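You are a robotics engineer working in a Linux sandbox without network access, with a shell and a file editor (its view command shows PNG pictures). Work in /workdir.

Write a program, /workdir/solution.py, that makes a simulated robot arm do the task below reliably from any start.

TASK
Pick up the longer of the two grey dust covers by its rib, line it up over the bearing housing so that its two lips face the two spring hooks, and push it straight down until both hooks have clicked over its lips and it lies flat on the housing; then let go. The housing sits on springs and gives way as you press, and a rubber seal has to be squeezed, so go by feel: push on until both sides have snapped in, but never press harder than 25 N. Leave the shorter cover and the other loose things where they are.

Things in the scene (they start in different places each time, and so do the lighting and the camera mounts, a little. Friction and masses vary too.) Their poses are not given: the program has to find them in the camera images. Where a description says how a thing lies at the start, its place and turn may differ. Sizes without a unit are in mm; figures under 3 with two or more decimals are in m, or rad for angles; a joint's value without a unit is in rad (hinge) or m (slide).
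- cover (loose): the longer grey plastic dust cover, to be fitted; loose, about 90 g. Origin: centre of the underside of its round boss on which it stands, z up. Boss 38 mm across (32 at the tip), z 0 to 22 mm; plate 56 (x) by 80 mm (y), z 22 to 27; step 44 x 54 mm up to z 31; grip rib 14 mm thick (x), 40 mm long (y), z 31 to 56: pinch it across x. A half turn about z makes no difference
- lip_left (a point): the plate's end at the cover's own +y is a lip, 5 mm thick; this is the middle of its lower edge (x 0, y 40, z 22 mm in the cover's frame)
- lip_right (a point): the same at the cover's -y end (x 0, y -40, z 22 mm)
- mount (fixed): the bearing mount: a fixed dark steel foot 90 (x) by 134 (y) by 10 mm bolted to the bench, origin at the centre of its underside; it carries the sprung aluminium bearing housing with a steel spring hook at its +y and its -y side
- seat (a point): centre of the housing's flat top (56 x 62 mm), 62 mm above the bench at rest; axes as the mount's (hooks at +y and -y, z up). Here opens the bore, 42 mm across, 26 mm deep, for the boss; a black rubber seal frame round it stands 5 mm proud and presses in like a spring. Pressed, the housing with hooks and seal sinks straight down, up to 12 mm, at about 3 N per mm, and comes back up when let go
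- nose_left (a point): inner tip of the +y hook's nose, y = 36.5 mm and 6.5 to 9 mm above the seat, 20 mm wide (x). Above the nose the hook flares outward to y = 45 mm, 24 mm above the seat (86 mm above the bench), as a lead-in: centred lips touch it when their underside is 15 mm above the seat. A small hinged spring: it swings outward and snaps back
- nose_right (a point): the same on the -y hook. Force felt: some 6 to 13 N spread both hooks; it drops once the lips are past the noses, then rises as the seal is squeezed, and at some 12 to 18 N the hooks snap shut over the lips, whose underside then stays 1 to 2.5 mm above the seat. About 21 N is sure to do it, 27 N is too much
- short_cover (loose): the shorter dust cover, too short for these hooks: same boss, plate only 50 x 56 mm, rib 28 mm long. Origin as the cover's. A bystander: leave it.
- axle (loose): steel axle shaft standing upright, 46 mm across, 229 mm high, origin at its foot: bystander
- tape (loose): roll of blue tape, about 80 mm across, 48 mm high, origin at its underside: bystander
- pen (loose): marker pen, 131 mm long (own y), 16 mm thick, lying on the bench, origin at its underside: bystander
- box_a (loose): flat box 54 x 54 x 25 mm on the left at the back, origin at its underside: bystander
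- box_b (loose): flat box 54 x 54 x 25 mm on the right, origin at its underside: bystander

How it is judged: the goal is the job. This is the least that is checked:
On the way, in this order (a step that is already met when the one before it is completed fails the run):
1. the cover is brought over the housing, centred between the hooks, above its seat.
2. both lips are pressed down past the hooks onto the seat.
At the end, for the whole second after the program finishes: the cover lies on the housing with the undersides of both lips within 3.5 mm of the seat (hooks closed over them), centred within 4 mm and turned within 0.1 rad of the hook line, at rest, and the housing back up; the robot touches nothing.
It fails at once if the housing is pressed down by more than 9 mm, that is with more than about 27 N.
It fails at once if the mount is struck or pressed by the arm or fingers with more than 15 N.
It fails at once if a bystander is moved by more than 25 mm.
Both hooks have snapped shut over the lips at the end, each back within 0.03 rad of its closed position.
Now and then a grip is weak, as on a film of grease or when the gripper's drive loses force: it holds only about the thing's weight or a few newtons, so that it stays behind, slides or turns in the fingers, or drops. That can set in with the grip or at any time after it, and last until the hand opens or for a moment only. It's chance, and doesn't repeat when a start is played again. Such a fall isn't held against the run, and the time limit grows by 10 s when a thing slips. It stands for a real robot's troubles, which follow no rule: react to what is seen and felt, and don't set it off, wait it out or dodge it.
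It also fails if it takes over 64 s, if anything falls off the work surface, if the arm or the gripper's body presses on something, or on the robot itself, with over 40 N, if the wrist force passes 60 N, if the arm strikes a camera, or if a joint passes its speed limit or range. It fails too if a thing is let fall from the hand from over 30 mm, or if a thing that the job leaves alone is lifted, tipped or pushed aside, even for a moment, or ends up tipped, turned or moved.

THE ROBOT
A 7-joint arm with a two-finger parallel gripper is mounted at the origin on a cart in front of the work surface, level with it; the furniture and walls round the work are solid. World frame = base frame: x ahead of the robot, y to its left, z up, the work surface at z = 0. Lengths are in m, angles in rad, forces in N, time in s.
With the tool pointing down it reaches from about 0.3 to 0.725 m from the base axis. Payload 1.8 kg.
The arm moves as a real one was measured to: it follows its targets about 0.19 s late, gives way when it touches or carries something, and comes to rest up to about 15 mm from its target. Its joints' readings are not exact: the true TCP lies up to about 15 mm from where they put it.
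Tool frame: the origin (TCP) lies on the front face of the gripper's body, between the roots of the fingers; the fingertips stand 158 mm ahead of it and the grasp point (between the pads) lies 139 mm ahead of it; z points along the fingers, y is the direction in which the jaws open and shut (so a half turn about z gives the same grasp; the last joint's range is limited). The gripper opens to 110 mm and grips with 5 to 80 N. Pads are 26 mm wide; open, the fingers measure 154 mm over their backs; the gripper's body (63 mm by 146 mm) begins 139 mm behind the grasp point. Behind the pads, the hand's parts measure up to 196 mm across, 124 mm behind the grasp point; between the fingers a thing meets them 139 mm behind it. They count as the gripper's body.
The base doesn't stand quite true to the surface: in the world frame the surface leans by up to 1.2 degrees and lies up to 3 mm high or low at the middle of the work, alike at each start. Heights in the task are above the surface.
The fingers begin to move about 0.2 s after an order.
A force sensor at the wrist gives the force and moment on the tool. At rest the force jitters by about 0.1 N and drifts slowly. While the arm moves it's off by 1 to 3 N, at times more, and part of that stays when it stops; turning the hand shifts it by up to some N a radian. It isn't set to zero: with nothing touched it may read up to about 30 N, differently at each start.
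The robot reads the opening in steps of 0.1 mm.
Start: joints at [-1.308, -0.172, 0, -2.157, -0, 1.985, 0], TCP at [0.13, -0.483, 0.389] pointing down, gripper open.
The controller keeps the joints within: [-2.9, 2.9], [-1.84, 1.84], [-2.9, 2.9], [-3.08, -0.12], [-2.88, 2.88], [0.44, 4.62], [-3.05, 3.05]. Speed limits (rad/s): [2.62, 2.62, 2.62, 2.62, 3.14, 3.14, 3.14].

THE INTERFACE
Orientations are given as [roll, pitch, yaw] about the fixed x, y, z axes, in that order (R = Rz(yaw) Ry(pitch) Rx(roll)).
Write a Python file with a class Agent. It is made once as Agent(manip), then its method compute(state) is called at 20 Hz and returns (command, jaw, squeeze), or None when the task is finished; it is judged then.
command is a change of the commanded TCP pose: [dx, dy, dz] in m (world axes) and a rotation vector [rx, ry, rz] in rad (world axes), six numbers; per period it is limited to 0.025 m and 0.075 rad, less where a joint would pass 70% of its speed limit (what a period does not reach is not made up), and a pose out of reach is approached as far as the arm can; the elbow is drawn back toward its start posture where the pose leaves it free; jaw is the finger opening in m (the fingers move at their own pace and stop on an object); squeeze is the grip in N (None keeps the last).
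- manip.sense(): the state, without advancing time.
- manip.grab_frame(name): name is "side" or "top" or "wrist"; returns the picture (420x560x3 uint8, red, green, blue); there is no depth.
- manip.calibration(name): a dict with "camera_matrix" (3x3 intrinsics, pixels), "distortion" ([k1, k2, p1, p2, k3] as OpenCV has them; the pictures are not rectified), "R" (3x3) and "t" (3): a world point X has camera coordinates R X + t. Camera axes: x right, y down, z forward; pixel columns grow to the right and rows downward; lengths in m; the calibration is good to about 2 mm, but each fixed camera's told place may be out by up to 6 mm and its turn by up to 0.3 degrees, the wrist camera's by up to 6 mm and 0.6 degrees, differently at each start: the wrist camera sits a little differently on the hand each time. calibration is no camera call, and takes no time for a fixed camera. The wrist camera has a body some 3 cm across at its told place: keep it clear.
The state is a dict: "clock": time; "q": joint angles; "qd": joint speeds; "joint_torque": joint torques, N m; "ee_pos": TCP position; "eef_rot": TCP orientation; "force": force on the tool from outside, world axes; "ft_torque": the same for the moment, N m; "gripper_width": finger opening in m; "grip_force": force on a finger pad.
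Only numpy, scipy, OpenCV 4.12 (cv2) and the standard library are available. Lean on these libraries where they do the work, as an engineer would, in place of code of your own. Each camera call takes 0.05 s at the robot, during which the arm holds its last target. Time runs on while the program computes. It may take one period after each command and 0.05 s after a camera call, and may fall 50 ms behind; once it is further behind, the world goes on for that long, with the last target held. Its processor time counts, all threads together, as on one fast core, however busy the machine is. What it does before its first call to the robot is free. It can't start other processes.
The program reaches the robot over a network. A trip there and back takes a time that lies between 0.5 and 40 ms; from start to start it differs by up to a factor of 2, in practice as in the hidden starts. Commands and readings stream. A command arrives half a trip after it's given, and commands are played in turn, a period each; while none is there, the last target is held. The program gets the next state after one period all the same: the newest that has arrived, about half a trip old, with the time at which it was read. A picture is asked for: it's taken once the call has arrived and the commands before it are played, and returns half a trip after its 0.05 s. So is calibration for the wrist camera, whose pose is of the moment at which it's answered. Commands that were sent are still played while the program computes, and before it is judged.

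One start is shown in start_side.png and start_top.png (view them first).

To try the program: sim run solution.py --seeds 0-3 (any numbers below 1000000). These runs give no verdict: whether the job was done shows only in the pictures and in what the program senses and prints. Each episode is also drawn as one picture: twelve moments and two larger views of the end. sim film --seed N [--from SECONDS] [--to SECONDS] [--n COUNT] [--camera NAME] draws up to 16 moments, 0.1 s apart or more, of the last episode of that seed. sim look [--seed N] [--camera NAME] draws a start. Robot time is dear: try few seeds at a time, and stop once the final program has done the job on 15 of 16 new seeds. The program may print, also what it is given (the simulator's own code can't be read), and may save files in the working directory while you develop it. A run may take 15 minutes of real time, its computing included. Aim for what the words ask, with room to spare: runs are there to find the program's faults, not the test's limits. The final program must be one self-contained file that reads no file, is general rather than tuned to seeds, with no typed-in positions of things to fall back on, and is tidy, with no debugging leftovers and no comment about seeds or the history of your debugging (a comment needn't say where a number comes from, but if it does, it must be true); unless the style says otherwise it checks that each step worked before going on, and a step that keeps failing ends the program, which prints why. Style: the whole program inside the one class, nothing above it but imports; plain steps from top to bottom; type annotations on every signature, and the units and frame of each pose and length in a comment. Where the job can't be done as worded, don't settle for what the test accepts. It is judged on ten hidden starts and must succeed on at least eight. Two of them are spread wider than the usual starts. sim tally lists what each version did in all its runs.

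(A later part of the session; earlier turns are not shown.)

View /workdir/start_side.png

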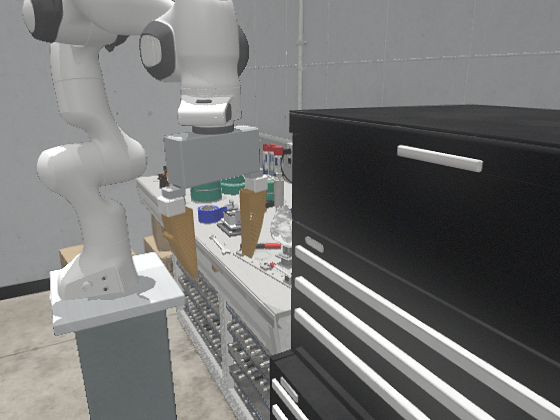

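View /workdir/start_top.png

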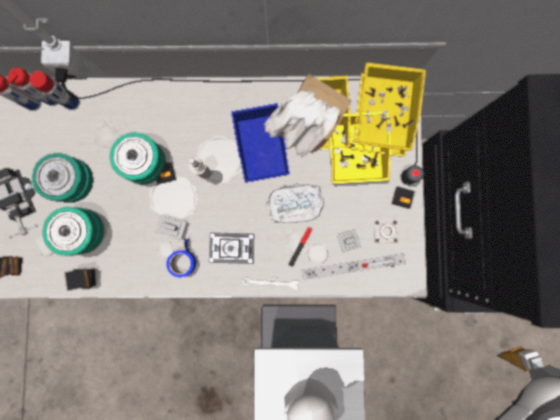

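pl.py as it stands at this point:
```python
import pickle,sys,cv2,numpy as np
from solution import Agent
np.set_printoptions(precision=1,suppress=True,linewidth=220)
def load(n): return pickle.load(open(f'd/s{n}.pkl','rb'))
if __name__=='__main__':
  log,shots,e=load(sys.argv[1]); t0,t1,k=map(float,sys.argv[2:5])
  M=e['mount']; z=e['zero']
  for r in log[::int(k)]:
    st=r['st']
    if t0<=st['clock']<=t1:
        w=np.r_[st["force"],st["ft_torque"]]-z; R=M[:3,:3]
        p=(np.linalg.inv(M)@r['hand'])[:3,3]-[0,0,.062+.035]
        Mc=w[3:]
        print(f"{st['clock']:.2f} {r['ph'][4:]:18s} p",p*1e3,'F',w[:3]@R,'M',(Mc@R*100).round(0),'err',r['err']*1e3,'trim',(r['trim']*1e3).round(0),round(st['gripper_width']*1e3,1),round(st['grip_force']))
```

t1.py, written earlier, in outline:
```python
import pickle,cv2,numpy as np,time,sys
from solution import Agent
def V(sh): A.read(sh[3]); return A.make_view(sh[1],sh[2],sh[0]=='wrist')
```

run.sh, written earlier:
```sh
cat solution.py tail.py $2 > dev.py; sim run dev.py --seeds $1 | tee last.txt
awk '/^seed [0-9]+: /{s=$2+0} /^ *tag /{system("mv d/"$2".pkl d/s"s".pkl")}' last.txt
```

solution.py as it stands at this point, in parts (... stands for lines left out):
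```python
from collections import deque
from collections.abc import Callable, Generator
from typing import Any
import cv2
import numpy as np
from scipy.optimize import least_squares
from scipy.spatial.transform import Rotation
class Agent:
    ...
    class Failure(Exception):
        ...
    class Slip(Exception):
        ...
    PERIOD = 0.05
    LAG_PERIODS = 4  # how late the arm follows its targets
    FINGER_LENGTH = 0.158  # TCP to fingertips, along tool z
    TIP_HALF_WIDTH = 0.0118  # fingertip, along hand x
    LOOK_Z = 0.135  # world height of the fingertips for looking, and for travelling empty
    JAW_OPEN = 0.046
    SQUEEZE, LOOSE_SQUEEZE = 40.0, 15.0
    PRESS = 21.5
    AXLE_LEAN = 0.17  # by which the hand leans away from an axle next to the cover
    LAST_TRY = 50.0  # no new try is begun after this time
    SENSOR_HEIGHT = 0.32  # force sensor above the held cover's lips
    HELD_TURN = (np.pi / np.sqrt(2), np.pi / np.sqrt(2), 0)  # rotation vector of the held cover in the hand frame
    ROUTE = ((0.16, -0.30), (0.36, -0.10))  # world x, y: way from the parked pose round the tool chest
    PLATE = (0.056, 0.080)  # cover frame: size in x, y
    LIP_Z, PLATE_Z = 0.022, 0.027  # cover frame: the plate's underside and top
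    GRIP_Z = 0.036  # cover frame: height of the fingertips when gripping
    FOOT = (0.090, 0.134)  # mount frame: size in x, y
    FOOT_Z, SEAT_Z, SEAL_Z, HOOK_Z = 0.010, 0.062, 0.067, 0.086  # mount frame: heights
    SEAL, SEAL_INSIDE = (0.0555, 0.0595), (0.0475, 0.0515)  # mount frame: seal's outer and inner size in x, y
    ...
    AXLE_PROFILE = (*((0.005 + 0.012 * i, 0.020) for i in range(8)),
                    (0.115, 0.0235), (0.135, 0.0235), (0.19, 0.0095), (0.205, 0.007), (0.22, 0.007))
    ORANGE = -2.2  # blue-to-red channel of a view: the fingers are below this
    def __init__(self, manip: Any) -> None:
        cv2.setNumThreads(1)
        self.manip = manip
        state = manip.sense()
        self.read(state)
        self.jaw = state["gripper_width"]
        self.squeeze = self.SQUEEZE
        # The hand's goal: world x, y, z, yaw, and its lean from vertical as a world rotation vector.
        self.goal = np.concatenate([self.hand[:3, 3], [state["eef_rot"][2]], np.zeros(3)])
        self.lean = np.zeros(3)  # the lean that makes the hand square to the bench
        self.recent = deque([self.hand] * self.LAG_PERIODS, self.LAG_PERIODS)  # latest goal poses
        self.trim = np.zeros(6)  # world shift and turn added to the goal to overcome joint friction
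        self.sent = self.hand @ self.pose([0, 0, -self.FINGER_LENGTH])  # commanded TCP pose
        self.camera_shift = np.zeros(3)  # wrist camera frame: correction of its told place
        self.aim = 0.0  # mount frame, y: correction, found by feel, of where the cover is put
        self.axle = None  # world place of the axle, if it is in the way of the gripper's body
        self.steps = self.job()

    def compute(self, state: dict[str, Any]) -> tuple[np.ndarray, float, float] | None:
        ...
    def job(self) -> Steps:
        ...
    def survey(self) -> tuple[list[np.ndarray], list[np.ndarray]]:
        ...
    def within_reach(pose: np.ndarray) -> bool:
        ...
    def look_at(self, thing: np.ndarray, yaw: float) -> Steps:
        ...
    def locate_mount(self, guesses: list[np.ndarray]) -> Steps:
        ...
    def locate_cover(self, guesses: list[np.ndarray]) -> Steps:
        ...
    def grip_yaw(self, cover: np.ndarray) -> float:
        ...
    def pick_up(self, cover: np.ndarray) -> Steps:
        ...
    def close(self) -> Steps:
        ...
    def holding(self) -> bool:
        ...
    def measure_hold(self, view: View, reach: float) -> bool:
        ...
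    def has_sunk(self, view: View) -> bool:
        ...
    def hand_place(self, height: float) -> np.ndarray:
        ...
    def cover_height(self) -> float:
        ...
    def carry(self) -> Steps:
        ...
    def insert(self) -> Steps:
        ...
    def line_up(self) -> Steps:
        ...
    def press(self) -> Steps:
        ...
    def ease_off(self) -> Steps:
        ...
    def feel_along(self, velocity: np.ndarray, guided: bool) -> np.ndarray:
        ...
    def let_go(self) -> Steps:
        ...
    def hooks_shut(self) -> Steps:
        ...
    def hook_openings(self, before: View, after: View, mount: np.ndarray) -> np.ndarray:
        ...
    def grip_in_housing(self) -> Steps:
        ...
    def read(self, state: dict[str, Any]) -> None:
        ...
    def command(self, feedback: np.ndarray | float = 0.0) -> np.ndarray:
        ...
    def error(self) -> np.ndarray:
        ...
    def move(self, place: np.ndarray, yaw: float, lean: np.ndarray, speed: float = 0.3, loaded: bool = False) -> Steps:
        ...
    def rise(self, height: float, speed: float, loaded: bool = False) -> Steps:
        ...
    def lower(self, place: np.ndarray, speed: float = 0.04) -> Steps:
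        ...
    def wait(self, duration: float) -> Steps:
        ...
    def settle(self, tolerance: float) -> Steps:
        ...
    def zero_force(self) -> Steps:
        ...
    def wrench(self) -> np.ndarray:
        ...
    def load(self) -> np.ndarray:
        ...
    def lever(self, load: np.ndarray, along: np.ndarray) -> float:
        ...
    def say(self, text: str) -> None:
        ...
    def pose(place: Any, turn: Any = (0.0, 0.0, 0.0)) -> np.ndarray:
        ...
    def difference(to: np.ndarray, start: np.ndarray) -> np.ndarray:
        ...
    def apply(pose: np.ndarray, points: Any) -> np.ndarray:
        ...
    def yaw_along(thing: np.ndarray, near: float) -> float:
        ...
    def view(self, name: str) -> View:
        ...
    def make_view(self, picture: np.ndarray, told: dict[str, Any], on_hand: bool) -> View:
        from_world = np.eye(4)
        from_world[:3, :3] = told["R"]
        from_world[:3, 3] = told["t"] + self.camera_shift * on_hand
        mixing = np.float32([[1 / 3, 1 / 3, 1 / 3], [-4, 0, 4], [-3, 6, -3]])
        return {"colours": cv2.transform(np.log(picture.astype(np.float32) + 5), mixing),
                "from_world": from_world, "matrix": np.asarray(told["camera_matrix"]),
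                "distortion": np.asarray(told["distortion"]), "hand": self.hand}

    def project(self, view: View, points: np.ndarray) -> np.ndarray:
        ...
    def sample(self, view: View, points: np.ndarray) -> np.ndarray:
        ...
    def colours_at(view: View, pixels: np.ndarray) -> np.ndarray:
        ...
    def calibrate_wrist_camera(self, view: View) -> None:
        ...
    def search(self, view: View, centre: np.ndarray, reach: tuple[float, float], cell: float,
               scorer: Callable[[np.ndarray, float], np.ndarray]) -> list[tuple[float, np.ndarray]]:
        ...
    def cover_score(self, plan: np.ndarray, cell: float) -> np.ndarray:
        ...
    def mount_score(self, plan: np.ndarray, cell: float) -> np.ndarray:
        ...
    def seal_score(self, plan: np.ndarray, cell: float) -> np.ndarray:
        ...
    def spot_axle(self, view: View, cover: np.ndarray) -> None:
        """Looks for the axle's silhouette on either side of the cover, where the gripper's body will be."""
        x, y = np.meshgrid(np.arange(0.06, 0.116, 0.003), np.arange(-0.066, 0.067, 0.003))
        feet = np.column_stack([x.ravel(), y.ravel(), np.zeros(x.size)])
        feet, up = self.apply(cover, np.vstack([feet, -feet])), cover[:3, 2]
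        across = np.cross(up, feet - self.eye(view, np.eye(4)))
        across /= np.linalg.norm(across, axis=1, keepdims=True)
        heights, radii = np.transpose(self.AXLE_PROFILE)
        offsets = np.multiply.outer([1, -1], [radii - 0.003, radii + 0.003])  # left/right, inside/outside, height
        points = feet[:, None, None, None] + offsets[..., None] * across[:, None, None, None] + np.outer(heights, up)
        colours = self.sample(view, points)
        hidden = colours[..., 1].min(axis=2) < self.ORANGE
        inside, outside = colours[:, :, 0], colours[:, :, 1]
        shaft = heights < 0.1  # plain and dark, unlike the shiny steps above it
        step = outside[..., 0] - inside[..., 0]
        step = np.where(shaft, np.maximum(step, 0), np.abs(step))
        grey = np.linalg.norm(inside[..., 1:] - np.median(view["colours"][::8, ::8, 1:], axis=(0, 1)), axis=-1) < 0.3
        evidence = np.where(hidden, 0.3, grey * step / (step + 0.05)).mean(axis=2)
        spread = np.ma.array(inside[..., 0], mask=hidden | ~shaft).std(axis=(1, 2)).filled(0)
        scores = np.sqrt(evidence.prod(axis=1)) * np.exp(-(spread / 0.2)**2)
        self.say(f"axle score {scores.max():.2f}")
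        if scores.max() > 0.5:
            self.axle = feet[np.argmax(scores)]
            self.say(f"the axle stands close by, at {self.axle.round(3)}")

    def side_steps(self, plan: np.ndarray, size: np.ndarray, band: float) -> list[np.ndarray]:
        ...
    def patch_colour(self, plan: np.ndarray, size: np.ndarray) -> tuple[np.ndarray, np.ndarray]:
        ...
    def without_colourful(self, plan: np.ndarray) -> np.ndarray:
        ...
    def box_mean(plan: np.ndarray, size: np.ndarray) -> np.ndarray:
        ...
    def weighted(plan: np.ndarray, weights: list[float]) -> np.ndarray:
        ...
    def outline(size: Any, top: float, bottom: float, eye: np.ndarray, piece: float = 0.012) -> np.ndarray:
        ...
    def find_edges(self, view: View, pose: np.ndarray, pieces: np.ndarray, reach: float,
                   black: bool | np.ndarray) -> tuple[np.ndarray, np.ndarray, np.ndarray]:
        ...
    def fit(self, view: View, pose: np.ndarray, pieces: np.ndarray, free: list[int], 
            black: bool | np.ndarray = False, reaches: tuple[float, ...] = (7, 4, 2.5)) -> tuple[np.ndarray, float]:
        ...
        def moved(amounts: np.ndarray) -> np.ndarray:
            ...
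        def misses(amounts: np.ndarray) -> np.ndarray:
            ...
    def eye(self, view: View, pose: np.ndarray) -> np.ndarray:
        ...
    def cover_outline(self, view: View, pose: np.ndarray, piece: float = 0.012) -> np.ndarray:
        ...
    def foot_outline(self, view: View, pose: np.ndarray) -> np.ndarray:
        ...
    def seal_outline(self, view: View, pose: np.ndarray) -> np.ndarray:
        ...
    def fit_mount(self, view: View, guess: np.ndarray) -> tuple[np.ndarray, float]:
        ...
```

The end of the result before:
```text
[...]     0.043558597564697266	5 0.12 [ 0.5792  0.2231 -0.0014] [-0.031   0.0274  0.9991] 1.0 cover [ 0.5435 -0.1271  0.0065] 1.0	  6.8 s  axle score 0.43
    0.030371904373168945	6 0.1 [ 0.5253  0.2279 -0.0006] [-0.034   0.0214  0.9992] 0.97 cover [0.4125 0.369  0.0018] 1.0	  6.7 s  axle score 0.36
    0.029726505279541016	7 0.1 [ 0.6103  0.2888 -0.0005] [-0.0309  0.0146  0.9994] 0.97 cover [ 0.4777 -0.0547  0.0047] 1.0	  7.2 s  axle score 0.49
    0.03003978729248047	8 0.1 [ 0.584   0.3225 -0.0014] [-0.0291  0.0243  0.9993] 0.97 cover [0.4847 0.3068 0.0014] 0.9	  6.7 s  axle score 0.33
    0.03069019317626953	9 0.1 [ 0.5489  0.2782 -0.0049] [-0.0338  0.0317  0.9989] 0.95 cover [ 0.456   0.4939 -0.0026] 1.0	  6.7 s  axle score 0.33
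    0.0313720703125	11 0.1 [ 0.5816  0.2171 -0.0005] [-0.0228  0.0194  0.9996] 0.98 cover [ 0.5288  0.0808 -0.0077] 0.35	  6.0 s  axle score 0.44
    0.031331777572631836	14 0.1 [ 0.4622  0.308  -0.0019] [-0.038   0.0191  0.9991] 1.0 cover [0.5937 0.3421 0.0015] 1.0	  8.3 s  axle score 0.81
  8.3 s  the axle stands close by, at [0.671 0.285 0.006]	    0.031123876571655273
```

```bash
cd /workdir; sed -i 's/scores.max() > 0.5:/scores.max() > 0.55:/' solution.py
cat > x2.py <<'E'
_B2=Agent
class Agent(_B2):
    n=0
    def compute(s,st):
        r=super().compute(st)
        if r and (s.n or ('carry/move' in s.log[-1]['ph'] and np.linalg.norm((s.hand-s.mount)[:2,3])<0.2)) and s.n<6:
            s.n+=1; return r[0],0.02,r[2]
        return r
E
cat > x3.py <<'E'
_B2=Agent
class Agent(_B2):
    n=0
    def compute(s,st):
        r=super().compute(st)
        if r and (s.n or 'line_up/zero' in s.log[-1]['ph']) and s.n<6:
            s.n+=1; return r[0],0.02,r[2]
        return r
E
cat > x4.py <<'E'
_B2=Agent
class Agent(_B2):
    def insert(s):
        if not hasattr(s,'once'):
            s.once=1; s.PRESS=9.5; yield from s.press(); s.PRESS=21.5
        else: yield from super().insert()
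E
bash run.sh 11,14; bash run.sh 12,16 x2.py; bash run.sh 15 x3.py; bash run.sh 5 x4.py
```

```text
seed 11: ran (26.12 s, 0.83 s of it while the program computed)
  peaks (forces smoothed over 0.04 s; joint_speed as a share of its limit): {'wrist_N': 19.95, 'joint_speed': 0.53}
  printed:
    tag 219333_8019
      4.9 s  mount at [ 5.816e-01  2.171e-01 -5.000e-04], up [-0.023  0.02   1.   ], outline fits 98%
      6.6 s  cover at [0.4891 0.391  0.0009], outline fits 100%
      6.6 s  axle score 0.35
     10.2 s  held at [-0.003   0.      0.0342] from [0.0005 0.     0.0342], lip fits 100%
     11.0 s  sunk 0.0007, outline fits 100%
     15.0 s  held at [-0.0029 -0.      0.0342] from [-0.003   0.      0.0342], lip fits 100%
     15.0 s  mount moved [-0.0024  0.0008 -0.0001], outline fits 100%
     21.6 s  pressed with up to 20.9 N to -0.0243, touched at -0.006953401775265752
     24.8 s  hooks stand open by [ 0.0002 -0.0002]
     24.8 s  done: both hooks are shut over the lips
    shift [ 0.0029  0.0035 -0.0008]
seed 14: ran (29.94 s, 0.76 s of it while the program computed)
  peaks (forces smoothed over 0.04 s; joint_speed as a share of its limit): {'wrist_N': 20.52, 'joint_speed': 0.38}
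  printed:
    tag 219333_6632
      5.0 s  mount at [ 0.4621  0.308  -0.0018], up [-0.038  0.019  0.999], outline fits 100%
      8.1 s  cover at [0.5937 0.3421 0.0014], outline fits 100%
      8.1 s  axle score 0.81
      8.1 s  the axle stands close by, at [0.671 0.285 0.005]
     12.2 s  held at [ 0.     -0.      0.0402] from [-0.0002  0.      0.0402], lip fits 100%
     12.9 s  sunk -0.0021, outline fits 100%
     19.0 s  held at [0.0005 0.     0.0402] from [ 0.     -0.      0.0402], lip fits 83%
     19.0 s  mount moved [-0.0017  0.0003 -0.0001], outline fits 100%
     25.4 s  pressed with up to 20.9 N to -0.0299, touched at -0.012246628970596606
     28.6 s  hooks stand open by [0.     0.0002]
     28.6 s  done: both hooks are shut over the lips
    shift [ 0.0009  0.0021 -0.0059]
seed 11 drawn, picture: /workdir/pics/film_21_11.png
seed 14 drawn, picture: /workdir/pics/film_21_14.png
2 run
seed 12: ran (15.11 s, 0.93 s of it while the program computed)
  peaks (forces smoothed over 0.04 s; joint_speed as a share of its limit): {'wrist_N': 2.6, 'joint_speed': 0.4}
  printed:
    tag 219367_4302
      4.7 s  mount at [ 0.476   0.2159 -0.0017], up [-0.033  0.02   0.999], outline fits 98%
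      6.5 s  cover at [ 0.4551 -0.0466  0.0044], outline fits 100%
      6.5 s  axle score 0.37
      9.8 s  held at [-0.0027 -0.      0.0337] from [-0.0003  0.      0.0337], lip fits 100%
     10.5 s  sunk 0.0015, outline fits 100%
     12.2 s  slip: the cover fell on the way
     13.6 s  cover at [0.5655 0.0264 0.0096], outline fits 50%
     13.6 s  cover at [0.4811 0.0672 0.0186], outline fits 47%
     13.6 s  cover at [ 0.2895  0.1896 -0.4681], outline fits 50%
     13.6 s  giving up: the long cover was not found
    shift [-0.0008 -0.0013 -0.0085]
seed 16: ran (41.51 s, 1.11 s of it while the program computed)
  peaks (forces smoothed over 0.04 s; joint_speed as a share of its limit): {'wrist_N': 20.85, 'joint_speed': 0.49}
  printed:
    tag 219368_5917
      5.2 s  mount at [ 0.5872  0.3426 -0.003 ], up [-0.029  0.019  0.999], outline fits 98%
      7.6 s  cover at [ 0.4707 -0.0891  0.0031], outline fits 100%
      7.6 s  axle score 0.35
     10.9 s  slip: the fingers did not close on the rib
     13.1 s  cover at [ 0.4698 -0.0901  0.0032], outline fits 100%
     13.1 s  axle score 0.37
     16.4 s  held at [-0.0037  0.      0.0337] from [-0.0006  0.      0.0337], lip fits 100%
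     17.2 s  sunk 0.0030, outline fits 100%
     19.8 s  slip: the cover fell on the way
     21.2 s  cover at [0.5582 0.2284 0.0024], outline fits 95%
     21.2 s  axle score 0.36
     24.7 s  held at [-0.0006 -0.      0.0347] from [0.0011 0.     0.0347], lip fits 100%
     25.5 s  sunk 0.0022, outline fits 100%
     29.4 s  held at [-0.0007 -0.      0.0347] from [-0.0006 -0.      0.0347], lip fits 100%
     29.4 s  mount moved [-0.0017 -0.0003 -0.    ], outline fits 100%
     37.0 s  pressed with up to 21.5 N to -0.0255, touched at -0.004816021474255909
     40.1 s  hooks stand open by [-0.0002 -0.0002]
     40.1 s  done: both hooks are shut over the lips
    shift [-0.0003  0.004  -0.0083]
seed 12 drawn, picture: /workdir/pics/film_23_12.png
seed 16 drawn, picture: /workdir/pics/film_23_16.png
2 run
seed 15: ran (31.32 s, 0.64 s of it while the program computed)
  peaks (forces smoothed over 0.04 s; joint_speed as a share of its limit): {'wrist_N': 21.27, 'joint_speed': 0.42}
  printed:
    tag 219416_2287
      4.5 s  mount at [ 0.4734  0.1802 -0.0031], up [-0.033  0.015  0.999], outline fits 97%
      7.3 s  cover at [0.4651 0.3769 0.0005], outline fits 100%
      7.3 s  axle score 0.48
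     10.7 s  held at [-0.0031  0.      0.034 ] from [-0.0004  0.      0.034 ], lip fits 100%
     11.5 s  sunk 0.0027, outline fits 100%
     17.7 s  slip: the cover fell over the housing
     26.8 s  pressed with up to 21.3 N to -0.0298, touched at -0.01632606568548467
     30.0 s  hooks stand open by [ 0.0002 -0.0005]
     30.0 s  done: both hooks are shut over the lips
    shift [-0.0054  0.0005 -0.0103]
seed 15 drawn, picture: /workdir/pics/film_24_15.png
1 run
seed 5: ran (36.83 s, 0.73 s of it while the program computed)
  peaks (forces smoothed over 0.04 s; joint_speed as a share of its limit): {'wrist_N': 21.07, 'joint_speed': 0.6}
  printed:
    tag 219468_2301
      4.9 s  mount at [ 0.5792  0.2231 -0.0014], up [-0.031  0.027  0.999], outline fits 100%
      6.9 s  cover at [ 0.5434 -0.1272  0.0062], outline fits 100%
      6.9 s  axle score 0.43
     11.2 s  held at [-0.0023  0.      0.0335] from [-0.0003  0.      0.0335], lip fits 100%
     11.9 s  sunk 0.0012, outline fits 100%
     17.9 s  held at [-0.0027  0.      0.0335] from [-0.0023  0.      0.0335], lip fits 100%
     17.9 s  mount moved [-0.0018  0.001  -0.0001], outline fits 100%
     22.8 s  pressed with up to 9.3 N to -0.0157, touched at -0.005433854281137837
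     25.4 s  hooks stand open by [0.0042 0.0045]
     32.3 s  pressed with up to 21.2 N to -0.0279, touched at -0.016760724664124545
     35.5 s  hooks stand open by [0.0002 0.0002]
     35.5 s  done: both hooks are shut over the lips
    shift [ 0.0019 -0.005  -0.0041]
seed 5 drawn, picture: /workdir/pics/film_25_5.png
1 run
```

```bash
cd /workdir; sim tally | tail -6; python3 pl.py 15 20.5 23.6 3 | cut -c1-90;  python3 pl.py 16 8.8 11.3 2 | sed 's/ M .*trim/ trim/'; python3 - <<'E'
from pl import *
import t1
A=t1.A;o=[]
for n in (12,15,4):
    log,sh,e=load(n); A.camera_shift=e['camera_shift']; v=t1.V(sh[0]); h=sh[0][3]['gripper_width']/2
    for q in A.project(v,A.apply(v['hand'],[[.0118,-h,0],[.0118,h,0]])):
        c=q.astype(int)-12; b=cv2.resize(np.ascontiguousarray(sh[0][1][c[1]:c[1]+24,c[0]:c[0]+24,::-1]),None,fx=10,fy=10,interpolation=cv2.INTER_NEAREST)
        cv2.circle(b,np.int32((q-c+.5)*10),3,(0,0,255),-1); o.append(b)
s=load(12)[1][-1][1][...,::-1]
cv2.imwrite('m.png',np.vstack([np.hstack(o),cv2.resize(s,(1440,1080))]))
E
```

View /workdir/m.png

```text
version 7, dev.py: 6 runs, on seeds 2,4,8-9,11,14; peak wrist force 20 N, highest fall 0 mm, largest shift of a thing to be left alone 6 mm
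version 8, dev.py: 2 runs, on seeds 11,14; peak wrist force 20 N, highest fall 0 mm, largest shift of a thing to be left alone 0 mm
version 9, dev.py: 2 runs, on seeds 12,16; peak wrist force 21 N, highest fall 82 mm, largest shift of a thing to be left alone 0 mm
version 10, dev.py: 1 runs, on seeds 15; peak wrist force 21 N, highest fall 23 mm, largest shift of a thing to be left alone 0 mm
version 11, dev.py: 1 runs, on seeds 5; peak wrist force 21 N, highest fall 0 mm, largest shift of a thing to be left alone 0 mm
The program as it stands hasn't run.
20.62 grip_in_housing/zero_force p [-0.6  0.4 28.8] F [-0.1 -0.   0. ] M [-1.  1.  1.] err
20.77 grip_in_housing/lower p [-0.4  0.2 28.9] F [-0.1  0.2  0.1] M [-1.  0.  1.] err [-0.
20.93 grip_in_housing/lower p [-0.7  0.7 28.4] F [0.2 0.4 0.3] M [-1.  2. -1.] err [ 1.2  
21.07 grip_in_housing/lower p [-0.4  2.2 25.1] F [ 0.3 -0.  -0.1] M [1. 0. 2.] err [ 2.   
21.23 grip_in_housing/lower p [-1.6  0.9 19.9] F [-0.2 -0.2 -0.4] M [ 1. -0.  1.] err [ 0.
21.38 grip_in_housing/lower p [-3.2 -1.5 13.8] F [ 0.7 -0.2 -0. ] M [-4.  6. -2.] err [-2.
21.52 grip_in_housing/lower p [-1.8 -0.6  7.1] F [ 0.4 -0.5  0.1] M [-1.  1.  0.] err [-1.
21.68 grip_in_housing/lower p [0.1 0.6 1.1] F [ 0.2  0.6 -0.2] M [1. 1. 0.] err [ 0.9  0.3
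21.82 grip_in_housing/lower p [ 0.3  0.2 -4.3] F [ 0.6 -0.5 -0.2] M [ 3. -1.  2.] err [ 0.
21.98 grip_in_housing/lower p [ 0.1 -0.5 -9.6] F [0.3 0.1 1.1] M [ 3. -7. -0.] err [ 0.1 -
22.12 grip_in_housing/lower p [  0.1  -0.8 -12.2] F [0.6 1.  3.4] M [ 24. -25.   3.] err [
22.27 grip_in_housing/lower p [  0.1  -0.8 -12.4] F [0.6 1.1 4.3] M [ 26. -36.   3.] err [
22.43 grip_in_housing/lower p [  0.   -1.  -13.5] F [0.1 0.5 3.6] M [ 14. -22.   2.] err [
22.57 grip_in_housing/lower p [  0.1  -1.  -13.8] F [0.5 0.2 4.4] M [ 19. -21.   2.] err [
22.73 grip_in_housing/lower p [  0.1  -0.9 -14. ] F [0.7 0.1 4.4] M [ 15. -18.   1.] err [
22.88 grip_in_housing/close/wait p [  0.1  -0.9 -14.4] F [0.6 0.2 5.1] M [ 15. -20.   0.] 
23.02 grip_in_housing/close/wait p [  0.1  -1.  -14.7] F [1.  0.2 5.6] M [ 20. -32.   2.] 
23.18 grip_in_housing/close/wait p [  0.6  -1.7 -15.1] F [ 3.1 -0.   6.6] M [  13. -145.  
23.32 grip_in_housing/close/wait p [  1.1  -1.8 -15.3] F [1.3 0.8 6.3] M [ 34. -36.   3.] 
23.48 grip_in_housing/close/wait p [  1.1  -1.8 -15.3] F [1.5 0.7 6.1] M [ 19. -50.   2.] 
8.85 pick_up/lower      p [ 48.1 442.1  -6.1] F [-3.1 -0.9  0.5] trim [ 6. -4.  0. -9. -8. 12.] 46.0 0
8.95 pick_up/lower      p [ 48.2 442.4  -6.2] F [-3.8 -0.9  1. ] trim [  5.  -4.   0. -10.  -7.  14.] 46.0 0
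9.05 pick_up/lower      p [ 48.6 442.8  -7.3] F [-3.6 -1.3  1.2] trim [  5.  -4.   0. -10.  -7.  15.] 46.0 0
9.15 pick_up/lower      p [ 48.7 443.2 -10.7] F [-3.5 -1.   1.7] trim [  4.  -4.   0. -10.  -8.  16.] 46.0 0
9.25 pick_up/lower      p [ 48.6 443.6 -16.2] F [-3.1 -0.3  0.3] trim [  4.  -5.   0. -10.  -8.  17.] 46.0 0
9.35 pick_up/lower      p [ 48.9 444.1 -22.8] F [-2.9 -0.8  1.4] trim [  4.  -5.   0. -10.  -8.  18.] 46.0 0
9.45 pick_up/lower      p [ 49.5 444.3 -29.7] F [-3.6 -1.   0.8] trim [  3.  -4.   0. -10.  -9.  18.] 46.0 0
9.55 pick_up/lower      p [ 50.1 444.4 -36.1] F [-3.5 -1.   1.1] trim [  3.  -4.   0. -10. -10.  19.] 46.0 0
9.65 pick_up/lower      p [ 50.2 444.5 -42.2] F [-3.2 -0.7  0.4] trim [  3.  -4.   0. -10. -10.  19.] 46.0 0
9.75 pick_up/lower      p [ 50.3 444.5 -48. ] F [-3.4 -0.5  0.6] trim [  3.  -4.   0. -10. -11.  19.] 46.0 0
9.85 pick_up/lower      p [ 50.6 444.5 -53.2] F [-3.8 -0.4  0.6] trim [  4.  -4.   0. -10. -11.  20.] 46.0 0
9.95 pick_up/lower      p [ 50.8 444.5 -57.4] F [-3.6 -1.2  0.7] trim [  4.  -4.   0. -10. -11.  20.] 46.0 0
10.05 pick_up/settle     p [ 50.6 444.5 -60.2] F [-3.4 -0.6  0.3] trim [  4.  -4.   0. -10. -12.  20.] 46.0 0
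10.15 pick_up/settle     p [ 50.2 444.5 -61.7] F [-3.6 -1.1  0.4] trim [  3.  -4.   0.  -9. -12.  20.] 46.0 0
10.25 pick_up/close/wait p [ 50.1 444.6 -62.1] F [-3.2 -0.8  0.4] trim [  3.  -3.   0.  -9. -12.  20.] 46.0 0
10.35 pick_up/close/wait p [ 50.2 444.6 -62.2] F [-3.4 -0.9  0.7] trim [  3.  -3.   0.  -9. -12.  20.] 46.0 0
10.45 pick_up/close/wait p [ 50.2 444.5 -62.2] F [-3.3 -1.   0.6] trim [  3.  -3.   0.  -9. -12.  20.] 46.0 0
10.55 pick_up/close/wait p [ 50.1 444.6 -62.2] F [-2.5 -1.2  3.6] trim [  3.  -3.   0.  -9. -12.  20.] 38.8 41
10.65 pick_up/close/wait p [ 50.1 444.6 -62.2] F [-2.6 -0.9  3.9] trim [  3.  -3.   0.  -9. -12.  20.] 38.8 41
10.75 pick_up/close/wait p [ 50.1 444.6 -62.2] F [-2.5 -0.9  3.7] trim [  3.  -3.   0.  -9. -12.  20.] 38.8 41
10.85 pick_up/close/wait p [ 50.1 444.6 -62.2] F [-2.4 -0.9  3.8] trim [  3.  -3.   0.  -9. -12.  20.] 38.8 41
10.95 let_go/wait        p [ 50.1 444.6 -62.2] F [-2.4 -0.9  3.8] trim [  3.  -3.   0.  -9. -12.  20.] 38.8 41
11.05 let_go/wait        p [ 50.1 444.6 -62.2] F [-2.5 -0.9  3.8] trim [  3.  -3.   0.  -9. -12.  20.] 38.8 41
11.15 let_go/wait        p [ 50.1 444.6 -62.2] F [-2.5 -0.9  3.9] trim [  3.  -3.   0.  -9. -12.  20.] 38.8 41
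11.25 let_go/wait        p [ 50.1 444.6 -62.2] F [-3.4 -1.   0.9] trim [  3.  -3.   0.  -9. -12.  20.] 45.0 0
```

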